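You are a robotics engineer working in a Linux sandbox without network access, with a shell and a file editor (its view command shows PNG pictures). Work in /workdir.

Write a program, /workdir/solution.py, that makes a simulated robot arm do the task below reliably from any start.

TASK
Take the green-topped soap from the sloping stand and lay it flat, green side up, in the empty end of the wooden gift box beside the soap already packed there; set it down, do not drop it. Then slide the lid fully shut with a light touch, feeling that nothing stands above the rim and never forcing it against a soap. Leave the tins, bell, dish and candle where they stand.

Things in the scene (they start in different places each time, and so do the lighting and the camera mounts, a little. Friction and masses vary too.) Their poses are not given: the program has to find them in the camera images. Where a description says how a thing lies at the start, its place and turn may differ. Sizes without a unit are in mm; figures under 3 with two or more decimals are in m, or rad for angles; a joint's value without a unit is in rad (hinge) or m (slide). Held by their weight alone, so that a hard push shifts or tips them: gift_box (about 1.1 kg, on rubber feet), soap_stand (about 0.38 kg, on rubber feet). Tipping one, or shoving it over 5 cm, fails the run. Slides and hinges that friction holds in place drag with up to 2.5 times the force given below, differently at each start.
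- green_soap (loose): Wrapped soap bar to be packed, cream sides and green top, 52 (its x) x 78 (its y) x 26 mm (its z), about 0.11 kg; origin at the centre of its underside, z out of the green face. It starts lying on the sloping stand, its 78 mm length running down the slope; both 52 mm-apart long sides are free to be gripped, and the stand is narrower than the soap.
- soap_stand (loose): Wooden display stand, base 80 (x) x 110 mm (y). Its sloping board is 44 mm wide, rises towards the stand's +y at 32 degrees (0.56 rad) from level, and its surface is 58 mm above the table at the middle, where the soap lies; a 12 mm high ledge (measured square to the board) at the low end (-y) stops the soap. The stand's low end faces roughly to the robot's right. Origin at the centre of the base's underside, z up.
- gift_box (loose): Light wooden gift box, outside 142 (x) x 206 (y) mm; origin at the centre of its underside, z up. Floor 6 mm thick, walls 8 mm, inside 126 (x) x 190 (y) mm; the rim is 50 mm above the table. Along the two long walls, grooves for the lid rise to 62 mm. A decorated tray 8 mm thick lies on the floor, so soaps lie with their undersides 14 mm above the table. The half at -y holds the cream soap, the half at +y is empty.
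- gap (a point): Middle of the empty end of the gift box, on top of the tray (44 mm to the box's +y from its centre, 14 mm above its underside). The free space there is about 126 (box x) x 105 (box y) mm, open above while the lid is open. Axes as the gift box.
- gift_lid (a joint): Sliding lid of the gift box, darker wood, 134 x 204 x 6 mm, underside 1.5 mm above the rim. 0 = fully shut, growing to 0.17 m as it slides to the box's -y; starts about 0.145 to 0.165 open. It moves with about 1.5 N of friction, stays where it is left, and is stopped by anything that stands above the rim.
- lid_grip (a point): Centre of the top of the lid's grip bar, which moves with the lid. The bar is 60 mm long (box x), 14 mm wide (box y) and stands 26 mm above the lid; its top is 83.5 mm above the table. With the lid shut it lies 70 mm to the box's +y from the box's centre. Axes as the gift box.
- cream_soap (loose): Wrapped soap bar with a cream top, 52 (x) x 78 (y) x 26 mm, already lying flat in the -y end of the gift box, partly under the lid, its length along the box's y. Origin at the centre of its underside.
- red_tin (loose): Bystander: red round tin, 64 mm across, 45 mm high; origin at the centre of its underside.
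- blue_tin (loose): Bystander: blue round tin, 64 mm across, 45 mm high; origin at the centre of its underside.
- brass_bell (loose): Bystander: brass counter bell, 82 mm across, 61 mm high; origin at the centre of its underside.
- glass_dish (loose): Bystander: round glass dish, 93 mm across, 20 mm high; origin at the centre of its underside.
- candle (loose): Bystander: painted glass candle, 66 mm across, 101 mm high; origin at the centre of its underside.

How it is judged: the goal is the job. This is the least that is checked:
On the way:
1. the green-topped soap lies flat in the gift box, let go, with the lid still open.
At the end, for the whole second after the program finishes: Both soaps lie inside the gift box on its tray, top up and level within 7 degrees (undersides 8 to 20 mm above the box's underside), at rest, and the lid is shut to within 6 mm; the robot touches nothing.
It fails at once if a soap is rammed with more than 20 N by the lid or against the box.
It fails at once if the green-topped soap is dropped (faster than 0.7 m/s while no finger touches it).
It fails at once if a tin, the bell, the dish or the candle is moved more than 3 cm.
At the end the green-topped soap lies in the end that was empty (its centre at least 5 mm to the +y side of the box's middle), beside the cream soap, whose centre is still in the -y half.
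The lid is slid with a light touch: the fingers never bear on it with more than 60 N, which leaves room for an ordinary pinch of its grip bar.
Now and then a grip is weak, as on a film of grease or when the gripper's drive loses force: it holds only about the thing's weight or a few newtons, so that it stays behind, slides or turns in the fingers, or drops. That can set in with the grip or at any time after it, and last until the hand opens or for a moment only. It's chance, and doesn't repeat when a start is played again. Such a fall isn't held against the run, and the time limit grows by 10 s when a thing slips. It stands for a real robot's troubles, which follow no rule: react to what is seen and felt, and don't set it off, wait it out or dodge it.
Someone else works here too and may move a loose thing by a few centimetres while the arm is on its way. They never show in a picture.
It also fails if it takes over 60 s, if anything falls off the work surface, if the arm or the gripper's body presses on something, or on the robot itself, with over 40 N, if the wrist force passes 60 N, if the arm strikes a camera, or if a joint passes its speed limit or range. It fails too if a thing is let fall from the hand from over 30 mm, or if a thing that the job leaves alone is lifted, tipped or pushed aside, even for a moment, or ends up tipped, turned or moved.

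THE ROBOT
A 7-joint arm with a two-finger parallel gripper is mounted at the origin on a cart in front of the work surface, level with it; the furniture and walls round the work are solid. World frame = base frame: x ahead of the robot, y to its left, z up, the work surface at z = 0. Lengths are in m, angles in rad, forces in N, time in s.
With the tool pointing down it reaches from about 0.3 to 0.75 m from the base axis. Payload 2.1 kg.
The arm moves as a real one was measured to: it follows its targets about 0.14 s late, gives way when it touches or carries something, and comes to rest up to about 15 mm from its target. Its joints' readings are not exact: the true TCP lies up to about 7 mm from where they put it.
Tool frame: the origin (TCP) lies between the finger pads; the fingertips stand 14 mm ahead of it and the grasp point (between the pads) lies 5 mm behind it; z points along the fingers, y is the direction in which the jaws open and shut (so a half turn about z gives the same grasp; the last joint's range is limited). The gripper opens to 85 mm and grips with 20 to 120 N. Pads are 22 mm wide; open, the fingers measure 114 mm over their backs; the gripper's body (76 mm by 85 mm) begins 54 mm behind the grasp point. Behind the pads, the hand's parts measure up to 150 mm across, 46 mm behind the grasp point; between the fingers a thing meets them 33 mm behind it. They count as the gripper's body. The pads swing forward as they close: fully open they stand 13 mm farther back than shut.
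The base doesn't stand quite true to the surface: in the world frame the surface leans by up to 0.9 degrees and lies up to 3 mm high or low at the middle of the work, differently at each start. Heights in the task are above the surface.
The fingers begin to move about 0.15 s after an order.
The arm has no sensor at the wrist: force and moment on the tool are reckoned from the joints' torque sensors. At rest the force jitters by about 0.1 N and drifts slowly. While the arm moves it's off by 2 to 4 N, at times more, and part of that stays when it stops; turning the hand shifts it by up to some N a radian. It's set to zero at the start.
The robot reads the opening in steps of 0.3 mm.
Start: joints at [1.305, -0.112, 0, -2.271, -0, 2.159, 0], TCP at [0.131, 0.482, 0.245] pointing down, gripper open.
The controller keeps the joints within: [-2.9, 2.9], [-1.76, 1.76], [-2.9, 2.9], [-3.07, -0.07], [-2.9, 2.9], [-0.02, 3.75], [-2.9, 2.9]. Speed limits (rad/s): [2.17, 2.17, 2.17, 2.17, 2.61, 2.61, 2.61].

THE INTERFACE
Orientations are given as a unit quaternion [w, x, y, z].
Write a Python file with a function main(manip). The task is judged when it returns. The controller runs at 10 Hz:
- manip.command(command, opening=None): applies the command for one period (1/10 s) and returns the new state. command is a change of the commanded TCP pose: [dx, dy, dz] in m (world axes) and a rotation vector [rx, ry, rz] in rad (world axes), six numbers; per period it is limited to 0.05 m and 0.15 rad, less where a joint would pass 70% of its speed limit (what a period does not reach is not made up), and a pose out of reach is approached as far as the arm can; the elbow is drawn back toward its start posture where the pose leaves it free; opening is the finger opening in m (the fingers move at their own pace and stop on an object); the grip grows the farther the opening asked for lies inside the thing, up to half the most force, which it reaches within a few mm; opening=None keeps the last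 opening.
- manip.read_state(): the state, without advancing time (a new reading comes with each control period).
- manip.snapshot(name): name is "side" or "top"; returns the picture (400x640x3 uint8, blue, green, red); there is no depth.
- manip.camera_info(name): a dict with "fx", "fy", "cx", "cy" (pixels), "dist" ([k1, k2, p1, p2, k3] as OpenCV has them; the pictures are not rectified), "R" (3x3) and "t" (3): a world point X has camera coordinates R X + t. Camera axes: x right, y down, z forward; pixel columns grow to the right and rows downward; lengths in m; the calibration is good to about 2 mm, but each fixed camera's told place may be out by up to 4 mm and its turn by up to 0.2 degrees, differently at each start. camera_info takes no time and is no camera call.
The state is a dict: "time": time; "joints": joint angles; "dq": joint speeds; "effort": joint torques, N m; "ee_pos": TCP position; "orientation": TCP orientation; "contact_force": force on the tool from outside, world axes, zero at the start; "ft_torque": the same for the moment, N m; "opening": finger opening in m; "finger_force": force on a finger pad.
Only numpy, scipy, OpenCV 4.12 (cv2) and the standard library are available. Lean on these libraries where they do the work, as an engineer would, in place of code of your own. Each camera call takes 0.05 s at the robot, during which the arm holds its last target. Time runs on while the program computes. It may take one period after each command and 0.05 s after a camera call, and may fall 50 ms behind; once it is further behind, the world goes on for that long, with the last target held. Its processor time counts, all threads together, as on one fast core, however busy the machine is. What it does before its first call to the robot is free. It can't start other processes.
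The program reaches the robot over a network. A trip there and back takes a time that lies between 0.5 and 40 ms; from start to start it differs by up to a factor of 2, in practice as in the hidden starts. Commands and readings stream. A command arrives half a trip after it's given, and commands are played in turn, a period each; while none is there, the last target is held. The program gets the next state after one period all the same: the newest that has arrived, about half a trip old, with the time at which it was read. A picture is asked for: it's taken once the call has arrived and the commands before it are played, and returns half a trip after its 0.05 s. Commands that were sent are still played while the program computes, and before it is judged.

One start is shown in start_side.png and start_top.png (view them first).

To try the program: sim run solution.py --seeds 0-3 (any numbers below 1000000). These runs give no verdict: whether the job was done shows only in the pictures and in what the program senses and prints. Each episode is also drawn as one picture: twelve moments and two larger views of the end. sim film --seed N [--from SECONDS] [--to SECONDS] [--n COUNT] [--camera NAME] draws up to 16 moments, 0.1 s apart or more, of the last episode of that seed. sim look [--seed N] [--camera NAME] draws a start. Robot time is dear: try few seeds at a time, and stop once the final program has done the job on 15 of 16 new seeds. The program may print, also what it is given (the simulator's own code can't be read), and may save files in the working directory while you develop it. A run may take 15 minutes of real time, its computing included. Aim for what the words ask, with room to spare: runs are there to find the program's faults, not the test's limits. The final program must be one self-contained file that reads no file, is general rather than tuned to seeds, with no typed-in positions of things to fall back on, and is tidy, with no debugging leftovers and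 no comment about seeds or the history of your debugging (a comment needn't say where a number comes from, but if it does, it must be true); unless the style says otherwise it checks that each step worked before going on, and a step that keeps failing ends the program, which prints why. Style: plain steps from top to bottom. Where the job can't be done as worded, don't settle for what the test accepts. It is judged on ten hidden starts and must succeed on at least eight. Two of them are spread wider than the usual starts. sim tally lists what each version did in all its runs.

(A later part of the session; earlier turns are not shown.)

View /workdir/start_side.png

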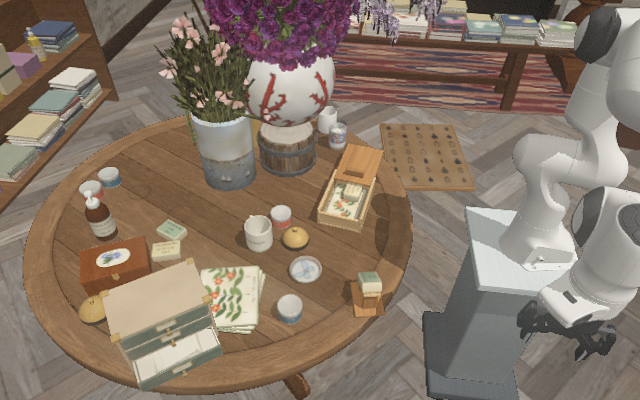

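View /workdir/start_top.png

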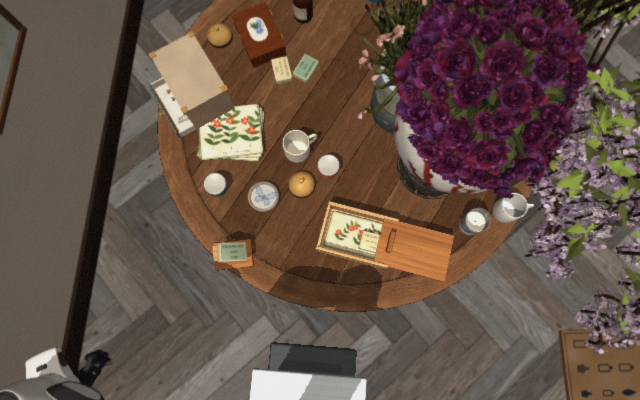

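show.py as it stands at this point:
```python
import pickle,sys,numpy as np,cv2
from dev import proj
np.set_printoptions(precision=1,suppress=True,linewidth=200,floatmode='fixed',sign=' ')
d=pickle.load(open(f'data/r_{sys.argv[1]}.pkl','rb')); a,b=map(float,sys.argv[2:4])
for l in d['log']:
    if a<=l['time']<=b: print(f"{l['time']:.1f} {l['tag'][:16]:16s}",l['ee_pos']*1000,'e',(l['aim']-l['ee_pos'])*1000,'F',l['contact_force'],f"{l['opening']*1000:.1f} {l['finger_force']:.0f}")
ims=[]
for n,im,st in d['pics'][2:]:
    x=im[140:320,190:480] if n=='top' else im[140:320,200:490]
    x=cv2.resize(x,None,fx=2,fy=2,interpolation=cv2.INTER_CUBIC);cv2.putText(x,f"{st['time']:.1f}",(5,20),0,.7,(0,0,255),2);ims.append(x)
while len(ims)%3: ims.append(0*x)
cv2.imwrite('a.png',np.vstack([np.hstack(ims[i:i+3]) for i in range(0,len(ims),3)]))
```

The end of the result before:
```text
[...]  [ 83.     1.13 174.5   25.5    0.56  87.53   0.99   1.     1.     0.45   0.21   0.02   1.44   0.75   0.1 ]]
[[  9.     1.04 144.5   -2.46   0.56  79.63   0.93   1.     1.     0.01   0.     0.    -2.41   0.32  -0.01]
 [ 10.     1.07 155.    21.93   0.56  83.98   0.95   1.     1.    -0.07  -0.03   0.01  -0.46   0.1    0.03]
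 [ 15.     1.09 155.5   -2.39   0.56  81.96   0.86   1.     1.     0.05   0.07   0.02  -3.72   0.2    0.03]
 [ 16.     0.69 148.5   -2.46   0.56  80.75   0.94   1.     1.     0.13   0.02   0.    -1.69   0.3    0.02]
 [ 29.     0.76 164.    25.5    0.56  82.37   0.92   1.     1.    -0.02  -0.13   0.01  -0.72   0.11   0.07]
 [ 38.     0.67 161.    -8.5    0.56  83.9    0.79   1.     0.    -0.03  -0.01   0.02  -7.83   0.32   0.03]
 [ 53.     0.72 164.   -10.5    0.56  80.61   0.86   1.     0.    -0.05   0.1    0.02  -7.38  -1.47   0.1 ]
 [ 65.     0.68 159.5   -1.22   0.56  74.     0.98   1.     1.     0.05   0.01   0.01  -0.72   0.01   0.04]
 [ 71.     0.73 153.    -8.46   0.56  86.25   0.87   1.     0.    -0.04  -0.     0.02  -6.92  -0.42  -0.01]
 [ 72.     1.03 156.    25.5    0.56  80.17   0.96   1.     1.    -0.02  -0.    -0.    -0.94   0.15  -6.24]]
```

```bash
cd /workdir; cat solution.py rec.txt > trial.py; sim run trial.py --seeds 1-3; sim run trial.py --seeds 29
```

```text
seed 1: ran (34.07 s, 2.07 s of it while the program computed)
  peaks (forces smoothed over 0.04 s; joint_speed as a share of its limit): {'wrist_N': 8.38, 'joint_speed': 0.69}
  printed:
    survey [ 0.509 -0.079  0.   ] -0.18 0.1625 [0.0431 0.2185 0.0773] [0.59  0.129 0.077] 2.5 0.56 -0.012
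    in hand [-0.005   0.0043  0.    ] 0.99
    touch -0.0009 0.012882649987502381
    survey [ 0.509 -0.079  0.   ] -0.18 0.1625 [0.0002 0.048  0.0415] [ 0.518 -0.032  0.042] 2.97 0.0 -0.012
    lid left 0.011582429982107068
    lid -0.002 [-0.0003  0.0012  0.    ] 0.49722525477409363
    Done: the soap is packed and the lid is shut.
    log 569310152
seed 2: ran (33.75 s, 2.33 s of it while the program computed)
  peaks (forces smoothed over 0.04 s; joint_speed as a share of its limit): {'wrist_N': 6.57, 'joint_speed': 0.7}
  printed:
    survey [ 0.513 -0.189  0.   ] -0.2 0.1525 [-0.08    0.4065  0.0862] [0.517 0.225 0.086] 0.47 0.56 -0.008
    in hand [0.0007 0.0068 0.    ] 0.96
    touch 0.003 0.01696675075487842
    survey [ 0.513 -0.189  0.   ] -0.2 0.1525 [-0.0001  0.0448  0.0399] [ 0.522 -0.145  0.04 ] 2.94 0.0 -0.008
    lid left 0.016597091596001645
    lid 0.003 [-0.001   0.0032  0.    ] 0.5800294280052185
    Done: the soap is packed and the lid is shut.
    log 97070937
seed 3: ran (34.7 s, 2.23 s of it while the program computed)
  peaks (forces smoothed over 0.04 s; joint_speed as a share of its limit): {'wrist_N': 7.82, 'joint_speed': 0.7}
  printed:
    survey [0.495 0.01  0.   ] 0.04 0.153 [0.0762 0.2091 0.0809] [0.563 0.222 0.081] 2.94 0.56 -0.01
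    in hand [-0.006  -0.0002  0.    ] 0.99
    touch 0.0005 0.014462565101877344
    survey [0.495 0.01  0.   ] 0.04 0.153 [0.0017 0.0436 0.0421] [0.495 0.054 0.042] 0.07 0.0 -0.01
    lid left 0.007292291498179365
    lid -0.0005 [-0.0002  0.0023  0.    ] 0.5230141282081604
    Done: the soap is packed and the lid is shut.
    log 9332605
seed 1 drawn, picture: /workdir/pics/film_16_1.png
seed 2 drawn, picture: /workdir/pics/film_16_2.png
seed 3 drawn, picture: /workdir/pics/film_16_3.png
3 run
seed 29: ran (47.06 s, 3.19 s of it while the program computed)
  peaks (forces smoothed over 0.04 s; joint_speed as a share of its limit): {'wrist_N': 9.28, 'joint_speed': 0.38}
  printed:
    survey [ 0.471 -0.108  0.   ] -0.11 0.1645 [-0.0371  0.2412  0.0772] [0.46  0.136 0.077] 0.18 0.56 0.026
    The cream soap lies in the way; sliding it back into its own end.
    survey [ 0.471 -0.108  0.   ] -0.11 0.165 [-0.0372  0.2412  0.0772] [0.46  0.136 0.077] 0.18 0.56 -0.0
    in hand [-0.0057  0.0027  0.    ] 0.99
    touch 0.0005 0.014483764746858342
    survey [ 0.471 -0.108  0.   ] -0.11 0.1645 [0.0012 0.0479 0.0419] [ 0.477 -0.06   0.042] -0.12 0.0 0.002
    lid left 0.012465897571241669
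    lid -0.0005 [-0.0006  0.0028  0.    ] 0.5038812756538391
    Done: the soap is packed and the lid is shut.
    log 932879871
seed 29 drawn, picture: /workdir/pics/film_17_29.png
1 run
```

```bash
cd /workdir; python3 show.py 932879871 5.5 12; python3 show.py 932879871 38 45 | awk 'NR<16||NR>38'; cp a.png b.png;  python3 show.py 97070937 3 9; python3 show.py 97070937 13 18.5 | tail -32; python3 show.py 97070937 29 31.5
```

View /workdir/b.png

```text
5.5 settle<hover_ove [478.6 -47.5  97.4] e [-1.4 -0.2  2.6] F [-0.3  1.5 -0.7] 7.9 0
5.6 settle<hover_ove [478.7 -47.4  97.2] e [-1.5 -0.3  2.8] F [-0.1  1.1 -1.1] 7.9 0
6.4 feel<push_cream_ [479.0 -47.3  97.2] e [-1.8 -0.4 -1.2] F [-0.6  1.1 -0.1] 7.9 0
6.5 feel<push_cream_ [479.0 -47.0  97.1] e [-1.8 -0.7 -5.1] F [-1.2  1.1 -0.0] 7.9 0
6.6 feel<push_cream_ [478.9 -46.5  96.9] e [-1.7 -1.2 -8.9] F [-0.8  0.4  0.1] 7.9 0
6.7 feel<push_cream_ [478.9 -46.4  96.1] e [ -1.6  -1.4 -12.1] F [-0.7  0.1  0.8] 7.9 0
6.8 feel<push_cream_ [479.0 -46.7  93.8] e [ -1.8  -1.0 -13.8] F [-0.1  0.0  1.5] 7.9 0
6.9 feel<push_cream_ [479.0 -47.3  90.1] e [ -1.8  -0.5 -14.1] F [-1.4  1.0  0.4] 7.9 0
7.0 feel<push_cream_ [478.7 -47.7  85.6] e [ -1.5  -0.0 -13.6] F [-0.4  0.6  0.2] 7.9 0
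7.1 feel<push_cream_ [478.4 -48.0  80.9] e [ -1.2   0.3 -12.9] F [-1.3  0.4  0.8] 7.9 0
7.2 feel<push_cream_ [478.2 -48.2  76.5] e [ -1.0   0.5 -12.5] F [-0.7 -0.5  0.5] 7.9 0
7.3 feel<push_cream_ [478.1 -48.3  72.4] e [ -0.9   0.6 -12.4] F [-0.7  0.6  0.6] 7.9 0
7.4 feel<push_cream_ [478.1 -48.2  68.4] e [ -0.8   0.4 -12.4] F [-0.1  0.9  1.0] 7.9 0
7.5 feel<push_cream_ [478.0 -48.1  64.5] e [ -0.8   0.4 -12.5] F [-0.4  0.4  1.2] 7.9 0
7.6 feel<push_cream_ [477.9 -48.1  60.6] e [ -0.7   0.3 -12.6] F [-0.5  0.5  0.7] 7.9 0
7.7 feel<push_cream_ [477.8 -48.0  56.6] e [ -0.6   0.3 -12.6] F [-1.0  0.3  1.2] 7.9 0
7.8 feel<push_cream_ [477.7 -48.0  52.6] e [ -0.5   0.3 -12.6] F [-1.0  0.3  0.4] 7.9 0
7.9 feel<push_cream_ [477.6 -47.9  48.6] e [ -0.4   0.2 -12.6] F [-1.2  0.5  0.1] 7.9 0
8.0 feel<push_cream_ [477.4 -47.9  44.5] e [ -0.2   0.1 -12.5] F [-1.5  1.6  1.1] 7.9 0
8.1 wait<feel        [477.2 -47.8  40.5] e [ 0.0  0.1 -2.5] F [-1.6  1.0  1.5] 7.9 0
8.2 wait<feel        [476.7 -47.8  37.3] e [ 0.5  0.1  0.7] F [-0.5  1.6 -0.6] 7.9 0
8.3 feel<push_cream_ [476.4 -47.8  35.8] e [ 0.5 -2.9  2.2] F [-0.2  0.9 -0.1] 7.9 0
8.4 feel<push_cream_ [476.4 -48.6  35.6] e [ 0.2 -5.1  2.4] F [-0.5  1.2  0.0] 7.9 0
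8.5 feel<push_cream_ [476.2 -50.8  35.6] e [-0.0 -5.9  2.4] F [-0.6  1.0 -0.6] 7.9 0
8.6 feel<push_cream_ [475.9 -54.0  35.6] e [-0.1 -5.7  2.4] F [-0.2  2.6  0.0] 7.9 0
8.7 feel<push_cream_ [475.6 -57.3  35.5] e [-0.0 -5.3  2.5] F [-0.1  2.3  0.7] 7.9 0
8.8 feel<push_cream_ [475.2 -60.4  35.5] e [ 0.0 -5.2  2.5] F [ 0.2  2.4 -0.1] 7.9 0
8.9 feel<push_cream_ [474.8 -63.3  35.5] e [ 0.1 -5.3  2.5] F [ 0.2  1.3  0.4] 7.9 0
9.0 feel<push_cream_ [474.4 -65.9  35.4] e [ 0.1 -5.7  2.6] F [-0.6  0.8  0.2] 7.9 0
9.1 feel<push_cream_ [474.1 -68.6  35.4] e [ 0.1 -6.0  2.6] F [-0.7  1.2  0.3] 7.9 0
9.2 feel<push_cream_ [473.7 -71.2  35.4] e [ 0.1 -6.3  2.6] F [ 0.4  1.7  0.4] 7.9 0
9.3 feel<push_cream_ [473.3 -73.9  35.4] e [ 0.2 -6.6  2.6] F [-0.3  2.7 -0.3] 7.9 0
9.4 feel<push_cream_ [472.9 -76.5  35.4] e [ 0.3 -7.0  2.6] F [-1.2  2.6  0.9] 7.9 0
9.5 feel<push_cream_ [472.7 -78.8  35.4] e [ 0.2 -7.7  2.6] F [-1.0  1.9  0.4] 7.9 0
9.6 feel<push_cream_ [472.4 -81.2  35.4] e [ 0.1 -8.2  2.6] F [-0.4  1.5  0.1] 7.9 0
9.7 feel<push_cream_ [472.1 -83.9  35.5] e [ 0.1 -8.5  2.5] F [-0.5  2.0  0.3] 7.9 0
9.8 feel<push_cream_ [471.8 -86.8  35.6] e [ 0.0 -8.6  2.4] F [ 0.2  2.9  0.1] 7.9 0
9.9 feel<push_cream_ [471.6 -89.9  35.8] e [-0.1 -8.5  2.2] F [-0.1  2.2 -0.7] 7.9 0
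10.0 feel<push_cream_ [471.6 -92.9  36.1] e [-0.4 -8.5  1.9] F [-0.2  1.2  0.3] 7.9 0
10.1 feel<push_cream_ [471.5 -95.8  36.3] e [-0.6 -8.6  1.7] F [-0.1  2.3  0.0] 7.9 0
10.2 feel<push_cream_ [471.5 -98.8  36.7] e [-0.9 -8.6  1.3] F [ 0.1  2.1  0.0] 7.9 0
10.3 feel<push_cream_ [ 471.3 -101.7   36.9] e [-1.1 -8.6  1.1] F [ 0.1  2.5  0.8] 7.9 0
10.4 wait<feel        [ 471.2 -104.7   37.2] e [-0.6 -1.9  0.8] F [-0.2  0.8  0.9] 7.9 0
10.5 wait<feel        [ 471.0 -106.7   37.3] e [-0.4  0.1  0.7] F [ 0.6  0.7  1.1] 7.9 0
10.6 move<push_cream_ [ 471.0 -107.3   37.4] e [-0.3  1.5  0.6] F [ 0.8  0.7  0.7] 7.9 0
10.7 move<push_cream_ [ 471.2 -107.0   37.4] e [-0.2  3.2  0.6] F [ 0.3  1.3  0.8] 7.9 0
10.8 move<push_cream_ [ 471.5 -105.8   37.4] e [-0.3  4.4  0.6] F [ 0.5  0.5  0.8] 7.9 0
10.9 move<push_cream_ [ 472.0 -103.9   37.4] e [-0.5  4.5  0.6] F [-0.4  0.5 -0.8] 7.9 0
11.0 move<push_cream_ [ 472.3 -101.8   37.3] e [-0.8  3.2  0.7] F [-0.5 -0.5  0.3] 7.9 0
11.1 move<rise        [ 472.6 -100.4   37.3] e [-1.1  1.7  2.8] F [-0.2 -0.3  0.4] 7.9 0
11.2 move<rise        [472.9 -99.9  37.4] e [-1.4  1.2  8.9] F [ 0.1 -0.6  0.1] 7.9 0
11.3 move<rise        [ 473.9 -100.1   38.4] e [-2.4  1.4 17.5] F [ 0.0 -1.0 -1.3] 7.9 0
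11.4 move<rise        [ 474.7 -100.1   42.3] e [-3.2  1.5 25.7] F [-0.1  0.5 -1.8] 7.9 0
11.5 move<rise        [ 475.6 -100.0   50.6] e [-4.1  1.3 30.9] F [-0.5  0.5 -1.9] 7.9 0
11.6 move<rise        [476.6 -99.8  63.1] e [-5.1  1.1 31.8] F [-0.4  0.3 -0.9] 7.9 0
11.7 move<rise        [477.2 -99.4  78.3] e [-5.6  0.8 28.8] F [-0.5 -0.1 -0.9] 7.9 0
11.8 move<rise        [476.9 -99.1  93.9] e [-5.4  0.4 22.8] F [-0.8  1.3 -2.5] 7.9 0
11.9 move<rise        [476.2 -98.8 108.0] e [-4.7  0.1 14.9] F [ 0.0  0.4 -0.3] 7.9 0
12.0 move<rise        [475.5 -98.6 118.8] e [-4.0 -0.1  6.2] F [-0.4  1.2  0.4] 7.9 0
38.1 feel<slide_lid   [ 462.8 -194.3   80.4] e [-0.2 15.5  3.1] F [-0.3 -3.1  1.5] 7.9 2
38.2 feel<slide_lid   [ 463.1 -191.3   80.4] e [-0.2 15.5  3.1] F [-0.7 -2.0  1.4] 7.9 2
38.3 feel<slide_lid   [ 463.5 -188.2   80.3] e [-0.2 15.3  3.2] F [-1.2 -2.6  0.5] 7.9 2
38.4 feel<slide_lid   [ 463.8 -185.2   80.3] e [-0.2 15.3  3.2] F [-0.0 -3.0 -0.2] 7.9 2
38.5 feel<slide_lid   [ 464.2 -182.1   80.3] e [-0.3 15.2  3.2] F [ 0.1 -2.5 -0.4] 7.9 1
38.6 feel<slide_lid   [ 464.6 -179.1   80.3] e [-0.3 15.1  3.2] F [-0.1 -3.1 -0.6] 7.9 1
38.7 feel<slide_lid   [ 464.9 -176.0   80.3] e [-0.3 15.1  3.2] F [ 0.2 -3.5 -1.7] 7.9 1
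38.8 feel<slide_lid   [ 465.3 -173.0   80.3] e [-0.3 15.0  3.2] F [ 0.5 -4.2 -1.0] 7.9 1
38.9 feel<slide_lid   [ 465.6 -169.9   80.3] e [-0.3 14.9  3.2] F [ 0.5 -3.8 -1.3] 7.9 1
39.0 feel<slide_lid   [ 465.9 -166.9   80.5] e [-0.3 14.9  3.0] F [ 0.5 -3.5 -1.6] 7.9 1
39.1 feel<slide_lid   [ 466.1 -163.9   80.9] e [-0.2 14.9  2.6] F [ 0.4 -3.3 -0.8] 7.9 1
39.2 feel<slide_lid   [ 466.3 -160.9   81.5] e [-0.1 14.9  2.0] F [-0.1 -2.1 -1.9] 7.9 1
39.3 feel<slide_lid   [ 466.6 -157.9   82.2] e [  0.0  14.9   1.3] F [ 1.1 -2.6 -1.5] 7.9 1
39.4 feel<slide_lid   [ 466.8 -154.9   82.7] e [  0.2  14.8   0.8] F [ 0.3 -3.1 -1.8] 7.9 1
39.5 feel<slide_lid   [ 467.0 -151.9   83.0] e [  0.3  14.8   0.5] F [ 0.1 -2.9 -1.1] 7.9 1
41.9 feel<slide_lid   [474.1 -79.9  83.8] e [ 1.2 14.4 -0.3] F [ 1.3 -3.4 -1.1] 7.9 1
42.0 feel<slide_lid   [474.4 -76.9  83.8] e [ 1.2 14.4 -0.3] F [ 0.6 -2.7 -0.7] 7.9 1
42.1 feel<slide_lid   [474.8 -74.0  83.8] e [ 1.2 14.4 -0.3] F [ 0.4 -2.3 -1.9] 7.9 1
42.2 feel<slide_lid   [475.1 -70.9  83.7] e [ 1.3 14.3 -0.2] F [ 0.6 -2.1 -1.0] 7.9 1
42.3 feel<slide_lid   [475.4 -68.0  83.7] e [ 1.3 14.4 -0.2] F [ 1.8 -3.6 -1.6] 7.9 1
42.4 feel<slide_lid   [475.7 -65.0  83.7] e [ 1.3 14.3 -0.2] F [ 2.1 -3.9 -1.2] 7.9 1
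42.5 feel<slide_lid   [476.1 -62.0  83.7] e [ 1.3 14.3 -0.2] F [ 1.2 -3.1 -1.7] 7.9 1
42.6 feel<slide_lid   [476.4 -59.0  83.7] e [ 1.3 14.3 -0.2] F [ 1.1 -3.2 -2.3] 7.9 1
42.7 feel<slide_lid   [476.6 -56.3  83.6] e [ 1.4 14.6 -0.1] F [ 0.7 -5.4 -2.3] 7.9 3
42.8 feel<slide_lid   [476.5 -55.3  83.5] e [ 1.9 16.6 -0.0] F [ 0.4 -5.7  0.3] 7.9 3
42.9 feel<slide_lid   [476.5 -54.6  83.6] e [ 2.2 18.8 -0.1] F [-0.1 -6.9  1.4] 7.9 3
43.0 feel<slide_lid   [476.4 -53.2  83.5] e [ 0.4  0.6  0.0] F [ 0.9 -5.3  1.1] 7.9 3
43.1 move<slide_lid   [476.2 -53.4  83.7] e [ 0.5  0.0 -0.2] F [ 0.8 -0.6  2.4] 7.9 0
43.2 move<slide_lid   [475.8 -53.3  84.2] e [ 0.7 -2.0 -0.7] F [ 0.5 -0.7  1.4] 7.9 0
43.3 move<slide_lid   [475.5 -53.3  84.7] e [ 0.7 -4.5 -1.2] F [ 0.5 -2.4 -0.1] 7.9 1
43.4 move<slide_lid   [475.3 -53.3  84.8] e [ 0.7 -6.5 -1.3] F [-0.1  0.0  1.0] 7.9 0
43.5 move<slide_lid   [475.3 -53.9  84.9] e [ 0.7 -6.6 -1.4] F [-0.4 -0.1  0.7] 7.9 0
43.6 move<rise        [475.1 -55.2  85.0] e [ 0.8 -5.3  2.5] F [-0.2 -0.4  0.6] 7.9 0
43.7 move<rise        [475.4 -56.6  85.8] e [ 0.5 -4.0 12.0] F [ 0.5  0.4  0.6] 7.9 0
43.8 move<rise        [476.7 -57.8  89.7] e [-0.8 -2.7 21.0] F [ 0.8  0.4 -0.2] 7.9 0
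43.9 move<rise        [476.8 -58.9  97.2] e [-0.8 -1.6 23.8] F [ 0.1 -0.6 -0.3] 7.9 0
44.0 move<rise        [476.3 -59.9 108.0] e [-0.3 -0.7 17.0] F [-0.7  0.0 -0.4] 7.9 0
44.1 move<park        [475.9 -60.6 119.1] e [-3.4 -3.2  7.0] F [ 0.1  1.7  1.6] 7.9 0
44.2 move<park        [474.9 -62.1 126.9] e [-12.5 -11.1   2.4] F [ 0.5  1.1  1.0] 7.9 0
44.3 move<park        [470.6 -66.9 130.6] e [-24.4 -21.3   3.8] F [ 1.8  2.5  0.8] 7.9 0
44.4 move<park        [461.1 -77.1 132.2] e [-36.1 -30.9   9.0] F [ 2.1  3.1  1.5] 7.9 0
44.5 move<park        [445.7 -93.7 134.5] e [-45.9 -37.7  14.7] F [ 2.4  2.4  0.0] 7.9 0
44.6 move<park        [ 424.9 -116.0  139.6] e [-52.8 -41.0  18.4] F [ 0.9  1.2 -0.2] 7.9 0
44.7 move<park        [ 399.9 -141.2  147.9] e [-56.2 -42.3  19.1] F [ 0.9  1.0 -1.0] 7.9 0
44.8 move<park        [ 371.7 -167.9  158.7] e [-55.6 -41.3  17.1] F [ 0.8  0.7 -0.1] 7.9 0
44.9 move<park        [ 341.8 -194.0  170.3] e [-50.9 -38.6  13.5] F [ 0.4  0.0  0.4] 7.9 0
45.0 move<park        [ 312.8 -217.2  181.1] e [-43.1 -35.2   9.5] F [ 1.3  0.2  1.2] 7.9 0
3.1 move<pick_up     [ 476.8  223.1  167.6] e [ 40.2 -19.3 -17.9] F [ 0.0 -0.0  0.2] 84.9 0
3.2 move<pick_up     [ 495.5  213.1  159.5] e [ 30.7 -15.9 -12.1] F [-0.1 -0.4  0.0] 84.9 0
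3.3 move<pick_up     [ 510.0  205.2  150.8] e [ 21.8 -12.0  -4.8] F [ 1.3  0.1  0.0] 84.9 0
3.4 move<pick_up     [ 520.3  199.5  143.0] e [13.3 -7.6  2.5] F [ 1.7 -0.0 -0.6] 84.9 0
3.5 settle<pick_up   [ 527.2  196.1  137.9] e [ 6.4 -4.2  7.7] F [ 0.1 -0.8  0.3] 84.9 0
3.6 settle<pick_up   [ 531.3  195.6  136.4] e [ 2.3 -3.8  9.1] F [ 1.0 -0.3  0.7] 84.9 0
3.7 settle<pick_up   [ 534.0  196.5  137.8] e [-0.3 -4.6  7.8] F [-0.1 -0.1 -0.2] 84.9 0
3.8 settle<pick_up   [ 536.4  197.1  139.0] e [-2.7 -5.3  6.6] F [-0.6  0.1  0.5] 84.9 0
3.9 settle<pick_up   [ 538.0  197.7  139.4] e [-4.3 -5.8  6.1] F [-0.3  0.3  0.1] 84.9 0
4.0 settle<pick_up   [ 538.5  198.1  139.7] e [-4.8 -6.3  5.8] F [-0.1  0.3 -0.1] 84.9 0
4.1 settle<pick_up   [ 538.1  197.6  140.4] e [-4.5 -5.8  5.1] F [ 0.9  0.1  0.0] 84.9 0
4.2 settle<pick_up   [ 537.8  196.6  141.9] e [-4.1 -4.7  3.6] F [-0.1  0.3  0.1] 84.9 0
4.3 settle<pick_up   [ 537.6  195.5  144.1] e [-3.9 -3.6  1.5] F [ 0.9  0.8 -0.6] 84.9 0
4.4 settle<pick_up   [ 537.4  194.7  146.2] e [-3.8 -2.8 -0.6] F [ 2.3  0.8 -0.0] 84.9 0
4.5 settle<pick_up   [ 537.2  194.1  147.7] e [-3.5 -2.3 -2.1] F [ 2.0  1.9 -0.5] 84.9 0
4.6 settle<pick_up   [ 536.9  193.5  148.0] e [-3.2 -1.7 -2.5] F [ 1.4  1.9  0.5] 84.9 0
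4.8 feel<pick_up     [ 535.8  193.2  147.0] e [-3.3  1.0 -5.7] F [ 2.3  0.8 -0.1] 84.9 0
4.9 feel<pick_up     [ 535.1  194.0  145.4] e [-3.8  2.6 -8.4] F [ 2.1 -0.0  0.6] 84.9 0
5.0 feel<pick_up     [ 533.8  196.0  142.2] e [-3.7  3.0 -9.4] F [ 1.0 -0.1  0.3] 84.9 0
5.1 feel<pick_up     [ 531.7  198.5  138.3] e [-2.8  2.8 -9.7] F [ 1.1  0.0  0.4] 84.9 0
5.2 feel<pick_up     [ 529.6  201.1  134.3] e [ -1.9   2.7 -10.0] F [ 1.0 -0.4  0.7] 84.9 0
5.3 feel<pick_up     [ 527.6  203.3  130.7] e [ -1.1   2.8 -10.5] F [ 0.4 -0.0  0.4] 84.9 0
5.4 feel<pick_up     [ 525.7  205.3  127.3] e [ -0.4   3.1 -11.4] F [-0.5  0.5  0.9] 84.9 0
5.5 feel<pick_up     [ 524.0  207.2  124.2] e [  0.1   3.6 -12.5] F [ 0.4 -0.2  0.4] 84.9 0
5.6 feel<pick_up     [ 522.3  209.1  121.2] e [  0.6   4.1 -13.8] F [ 0.1  0.4  0.7] 84.9 0
5.7 feel<pick_up     [ 520.7  211.0  118.1] e [  1.0   4.6 -15.0] F [ 0.9 -0.4  0.9] 84.9 0
5.8 feel<pick_up     [ 519.5  212.9  114.6] e [  1.0   5.0 -15.7] F [ 0.7 -0.6  1.5] 84.9 0
5.9 feel<pick_up     [ 518.6  214.8  110.3] e [  0.8   5.5 -15.6] F [ 0.2 -0.3  1.1] 84.9 0
6.0 feel<pick_up     [ 517.9  216.7  105.6] e [  0.2   5.9 -15.1] F [-0.0  0.3  0.8] 84.9 0
6.1 feel<pick_up     [ 517.4  218.7  100.7] e [ -0.4   6.3 -14.4] F [ 0.2  0.7  0.4] 84.9 0
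6.2 feel<pick_up     [ 516.8  220.8   95.8] e [ -1.1   6.7 -13.8] F [ 1.0  0.3  0.3] 84.9 0
6.3 feel<pick_up     [ 516.2  222.9   91.1] e [ -1.6   6.9 -13.4] F [ 1.4 -1.2 -0.4] 84.9 0
6.4 feel<pick_up     [ 515.5  225.1   86.6] e [ -2.1   7.1 -13.1] F [ 0.4 -0.3 -0.1] 84.9 0
6.5 wait<feel        [ 514.6  227.3   82.3] e [ 0.2  2.1 -3.7] F [-0.9 -0.1 -0.7] 84.9 0
6.6 wait<feel        [ 513.9  229.0   79.2] e [ 0.9  0.3 -0.6] F [-0.0 -0.1 -0.3] 84.9 0
6.7 wait<pick_up     [ 513.7  229.6   78.0] e [ 1.1 -0.3  0.6] F [-0.1  0.4  0.0] 84.9 0
6.8 wait<pick_up     [ 514.0  229.4   78.1] e [ 0.8 -0.1  0.5] F [ 0.6  0.3 -0.1] 83.5 0
6.9 wait<pick_up     [ 514.1  229.0   78.1] e [ 0.7  0.3  0.5] F [ 0.6  0.5  0.4] 70.4 0
7.0 wait<pick_up     [ 514.4  228.8   78.3] e [ 0.4  0.5  0.3] F [ 0.3  0.6  0.2] 56.2 0
7.1 wait<pick_up     [ 515.1  228.4   79.1] e [-0.3  1.0 -0.5] F [-0.3  0.8 -1.6] 50.8 62
7.2 wait<pick_up     [ 514.7  228.4   78.7] e [ 0.1  0.9 -0.1] F [ 0.0  1.2  0.2] 50.8 62
7.3 wait<pick_up     [ 514.7  228.5   78.8] e [ 0.1  0.8 -0.2] F [-0.5  0.7  0.1] 50.8 63
7.4 move<rise        [ 514.7  228.5   78.8] e [ 0.1  0.8  3.3] F [-0.4  1.1 -0.7] 50.8 62
7.5 move<rise        [ 514.6  228.4   78.8] e [  0.2   0.9  12.4] F [-0.4  1.0 -0.7] 50.8 62
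7.6 move<rise        [ 514.4  228.3   79.1] e [  0.4   1.1  23.3] F [-0.6  0.9 -1.8] 50.8 62
7.7 move<rise        [ 515.2  228.3   82.0] e [-0.4  1.1 29.6] F [ 0.0 -0.0 -4.0] 50.8 62
7.8 move<rise        [ 516.7  228.9   89.0] e [-1.9  0.4 26.0] F [-0.4  1.9 -3.4] 50.8 62
7.9 move<hover_over_ [ 517.8  229.7   98.3] e [-2.9 -2.7 16.7] F [ 0.3  0.1 -2.7] 50.8 62
8.0 move<hover_over_ [ 518.8  229.3  106.0] e [-3.9 -9.1  8.7] F [ 0.4  0.6 -1.7] 50.8 62
8.1 move<hover_over_ [ 520.4  226.0  110.4] e [ -5.2 -17.1   3.8] F [-0.2  2.3 -0.5] 50.8 62
8.2 move<hover_over_ [ 521.5  219.1  111.7] e [ -6.0 -25.6   1.9] F [ 0.2  1.8 -2.1] 50.8 62
8.3 move<hover_over_ [ 520.8  207.8  111.1] e [ -4.9 -33.4   1.7] F [ 0.6  2.0 -1.1] 50.8 62
8.4 move<hover_over_ [ 520.1  191.3  110.0] e [ -3.8 -39.3   1.9] F [ 0.4  1.9 -1.6] 50.8 62
8.5 move<hover_over_ [ 520.4  170.0  108.9] e [ -3.6 -43.2   2.0] F [ 0.5  1.5 -0.6] 50.8 62
8.6 move<hover_over_ [ 520.9  145.7  108.1] e [ -3.6 -46.0   1.7] F [ 0.7  1.0 -2.6] 50.8 62
8.7 move<hover_over_ [ 521.0  119.2  107.9] e [ -3.2 -48.2   0.8] F [-0.1  2.2 -2.2] 50.8 62
8.8 move<hover_over_ [ 520.6   91.5  107.8] e [ -2.2 -49.8  -0.3] F [ 1.4  1.1 -2.3] 50.8 62
8.9 move<hover_over_ [ 520.0   62.9  107.7] e [ -1.0 -50.6  -1.4] F [ 1.6  1.6 -2.1] 50.8 62
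9.0 move<hover_over_ [ 519.2   34.2  107.4] e [  0.4 -50.6  -2.2] F [ 1.1  1.2 -1.1] 50.8 62
15.4 wait<set_down    [ 523.5 -146.6   34.0] e [-0.8  0.4 -2.0] F [-1.1  0.4  3.5] 50.8 63
15.5 wait<set_down    [ 523.5 -146.7   34.0] e [-0.7  0.5 -2.0] F [-1.1  0.4  3.8] 50.8 63
15.6 wait<set_down    [ 523.5 -146.6   34.0] e [-0.8  0.4 -2.0] F [ 0.0  0.1  0.0] 52.1 5
15.7 wait<set_down    [ 523.5 -146.7   33.9] e [-0.7  0.5 -2.0] F [-0.5  0.4  0.6] 62.0 0
15.8 wait<set_down    [ 523.5 -146.6   33.9] e [-0.7  0.4 -1.9] F [-0.5  0.3  0.6] 62.0 0
15.9 wait<set_down    [ 523.5 -146.6   33.9] e [-0.8  0.3 -1.9] F [-0.6  0.4  0.6] 62.0 0
16.0 move<rise        [ 523.5 -146.6   33.9] e [-0.7  0.4 -0.8] F [-0.6  0.5  0.7] 62.0 0
16.1 move<rise        [ 523.5 -146.6   33.8] e [-0.7  0.3  2.5] F [-0.6  0.5  0.8] 62.0 0
16.2 move<rise        [ 523.6 -146.6   33.9] e [-0.8  0.4  7.3] F [-0.6  0.5  0.7] 62.0 0
16.3 move<rise        [ 524.2 -146.8   34.3] e [-1.4  0.5 12.7] F [-0.4 -0.2 -0.1] 62.0 0
16.4 move<rise        [ 525.9 -147.2   35.8] e [-3.1  1.0 16.9] F [-0.1  0.1 -0.9] 62.0 0
16.5 move<rise        [ 527.9 -147.7   39.2] e [-5.1  1.5 18.4] F [ 0.4  0.2 -0.9] 62.0 0
16.6 move<rise        [ 528.5 -147.6   44.1] e [-5.7  1.4 16.7] F [-0.3  0.2 -0.7] 62.0 0
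16.7 move<rise        [ 528.5 -147.5   50.0] e [-5.7  1.3 12.0] F [ 0.4 -0.5 -1.0] 62.0 0
16.8 move<rise        [ 528.6 -147.5   55.5] e [-5.8  1.3  9.6] F [-0.4 -1.9 -1.5] 62.0 0
16.9 move<rise        [ 528.4 -147.4   60.0] e [-5.6  1.2 13.9] F [-0.2 -1.1 -1.2] 62.0 0
17.0 move<rise        [ 527.7 -147.2   64.9] e [-4.9  1.0 21.5] F [ 0.8 -0.7 -1.8] 62.0 0
17.1 move<rise        [ 526.8 -146.9   72.8] e [-4.0  0.7 27.7] F [-0.0 -0.5 -1.8] 62.0 0
17.2 move<rise        [ 526.2 -146.5   84.4] e [-3.4  0.3 28.7] F [-0.3 -0.4 -1.6] 62.0 0
17.3 move<rise        [ 525.9 -146.2   98.6] e [-3.1 -0.0 23.3] F [ 0.1 -0.8 -1.7] 62.0 0
17.4 move<rise        [ 525.4 -146.0  112.4] e [-2.7 -0.2 12.6] F [-0.1 -0.5 -0.0] 62.0 0
17.5 move<park        [ 524.9 -145.9  122.7] e [-6.2 -2.3  3.4] F [ 0.8  0.6 -1.5] 62.0 0
17.6 move<park        [ 524.0 -146.8  128.1] e [-17.4  -7.1   1.1] F [ 0.8 -0.4 -0.5] 62.0 0
17.7 move<park        [ 520.1 -150.0  129.4] e [-32.8 -13.0   5.0] F [ 1.9  0.5  0.2] 62.0 0
17.8 move<park        [ 509.5 -156.6  129.3] e [-47.8 -18.5  11.9] F [ 1.6  0.8  0.4] 62.0 0
17.9 move<park        [ 491.7 -167.8  131.1] e [-60.2 -21.6  18.1] F [ 0.7  0.5 -1.1] 62.0 0
18.0 move<park        [ 467.0 -183.7  136.6] e [-68.6 -21.4  21.3] F [ 2.3  0.7  0.0] 62.0 0
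18.1 move<park        [ 436.0 -202.1  146.0] e [-71.6 -19.0  21.0] F [ 1.6  0.1  0.1] 62.0 0
18.2 move<park        [ 400.5 -220.8  157.7] e [-69.3 -16.1  18.1] F [ 1.8 -0.7 -0.2] 62.0 0
18.3 move<park        [ 363.4 -237.3  170.0] e [-62.4 -13.8  13.8] F [ 1.0  0.1 -0.2] 62.0 0
18.4 move<park        [ 327.7 -250.5  181.1] e [-52.2 -12.7   9.5] F [-0.5 -0.1  0.2] 62.0 0
18.5 move<park        [ 296.2 -259.9  190.0] e [-40.0 -12.5   5.7] F [-0.2 -0.4  0.0] 62.0 0
29.0 feel<slide_lid   [ 520.4 -158.6   84.5] e [ 2.0 14.0 -1.0] F [ 1.5 -5.2 -1.3] 7.9 2
29.1 feel<slide_lid   [ 521.0 -155.5   84.5] e [ 2.1 13.8 -1.0] F [ 2.0 -6.0 -0.4] 7.9 2
29.2 feel<slide_lid   [ 521.6 -152.5   84.5] e [ 2.0 13.7 -1.0] F [ 1.0 -6.1 -0.3] 7.9 2
29.3 feel<slide_lid   [ 522.2 -149.5   84.6] e [ 2.0 13.7 -1.1] F [ 1.2 -4.7 -1.1] 7.9 2
29.4 feel<slide_lid   [ 522.8 -146.4   84.5] e [ 2.0 13.5 -1.0] F [ 0.9 -5.3  0.8] 7.9 2
29.5 feel<slide_lid   [ 523.5 -143.3   84.6] e [ 2.0 13.4 -1.1] F [ 1.2 -5.4 -0.4] 7.9 2
29.6 feel<slide_lid   [ 523.8 -140.9   84.6] e [ 2.3 13.9 -1.1] F [ 0.2 -7.2  0.6] 7.9 3
29.7 feel<slide_lid   [ 523.5 -140.0   84.6] e [ 0.1  1.1 -1.1] F [ 1.2 -5.9  0.1] 7.9 2
29.8 move<slide_lid   [ 522.9 -140.0   84.5] e [ 0.6  0.4 -1.0] F [ 0.1 -2.2  0.8] 7.9 0
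29.9 move<slide_lid   [ 521.7 -139.7   84.0] e [ 1.4 -1.9 -0.5] F [ 0.7 -3.7  0.2] 7.9 1
30.0 move<slide_lid   [ 521.5 -139.7   84.0] e [ 1.0 -4.3 -0.5] F [ 0.4 -3.2  0.3] 7.9 1
30.1 move<slide_lid   [ 521.3 -139.7   83.9] e [ 0.8 -6.2 -0.4] F [ 0.1 -1.6  0.6] 7.9 0
30.2 move<slide_lid   [ 520.5 -139.6   83.3] e [ 1.5 -7.1  0.2] F [-0.1 -0.7  0.7] 7.9 0
30.3 move<rise        [ 519.7 -139.8   82.8] e [ 2.3 -6.9  4.7] F [-0.2 -0.5  0.9] 7.9 0
30.4 move<rise        [ 519.8 -140.4   83.5] e [ 2.2 -6.3 14.3] F [-0.2 -0.5  0.1] 7.9 0
30.5 move<rise        [ 520.9 -141.5   87.5] e [ 1.1 -5.2 23.2] F [-0.4 -0.3 -2.0] 7.9 0
30.6 move<rise        [ 521.1 -142.4   95.6] e [ 0.9 -4.3 25.4] F [-0.2 -0.7 -1.6] 7.9 0
30.7 move<rise        [ 520.9 -143.0  107.2] e [ 1.1 -3.6 17.8] F [ 0.3  0.1 -1.1] 7.9 0
30.8 move<park        [ 520.6 -143.6  118.7] e [-2.7 -5.0  7.4] F [-0.4 -0.9 -0.3] 7.9 0
30.9 move<park        [ 519.4 -144.9  126.5] e [-13.6  -9.4   2.8] F [ 0.7 -0.5  0.1] 7.9 0
31.0 move<park        [ 514.7 -149.0  130.1] e [-28.2 -14.5   4.4] F [ 1.8  1.2 -0.2] 7.9 0
31.1 move<park        [ 503.3 -157.3  131.2] e [-42.2 -18.2  10.0] F [ 1.6  0.8 -0.6] 7.9 0
31.2 move<park        [ 484.8 -170.1  133.2] e [-53.8 -19.6  16.0] F [ 1.3  0.8 -1.0] 7.9 0
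31.3 move<park        [ 459.6 -186.2  138.2] e [-61.6 -19.1  19.8] F [ 1.6  0.2 -1.4] 7.9 0
31.4 move<park        [ 429.3 -203.0  146.5] e [-65.3 -18.4  20.5] F [ 2.4 -0.0 -0.7] 7.9 0
```

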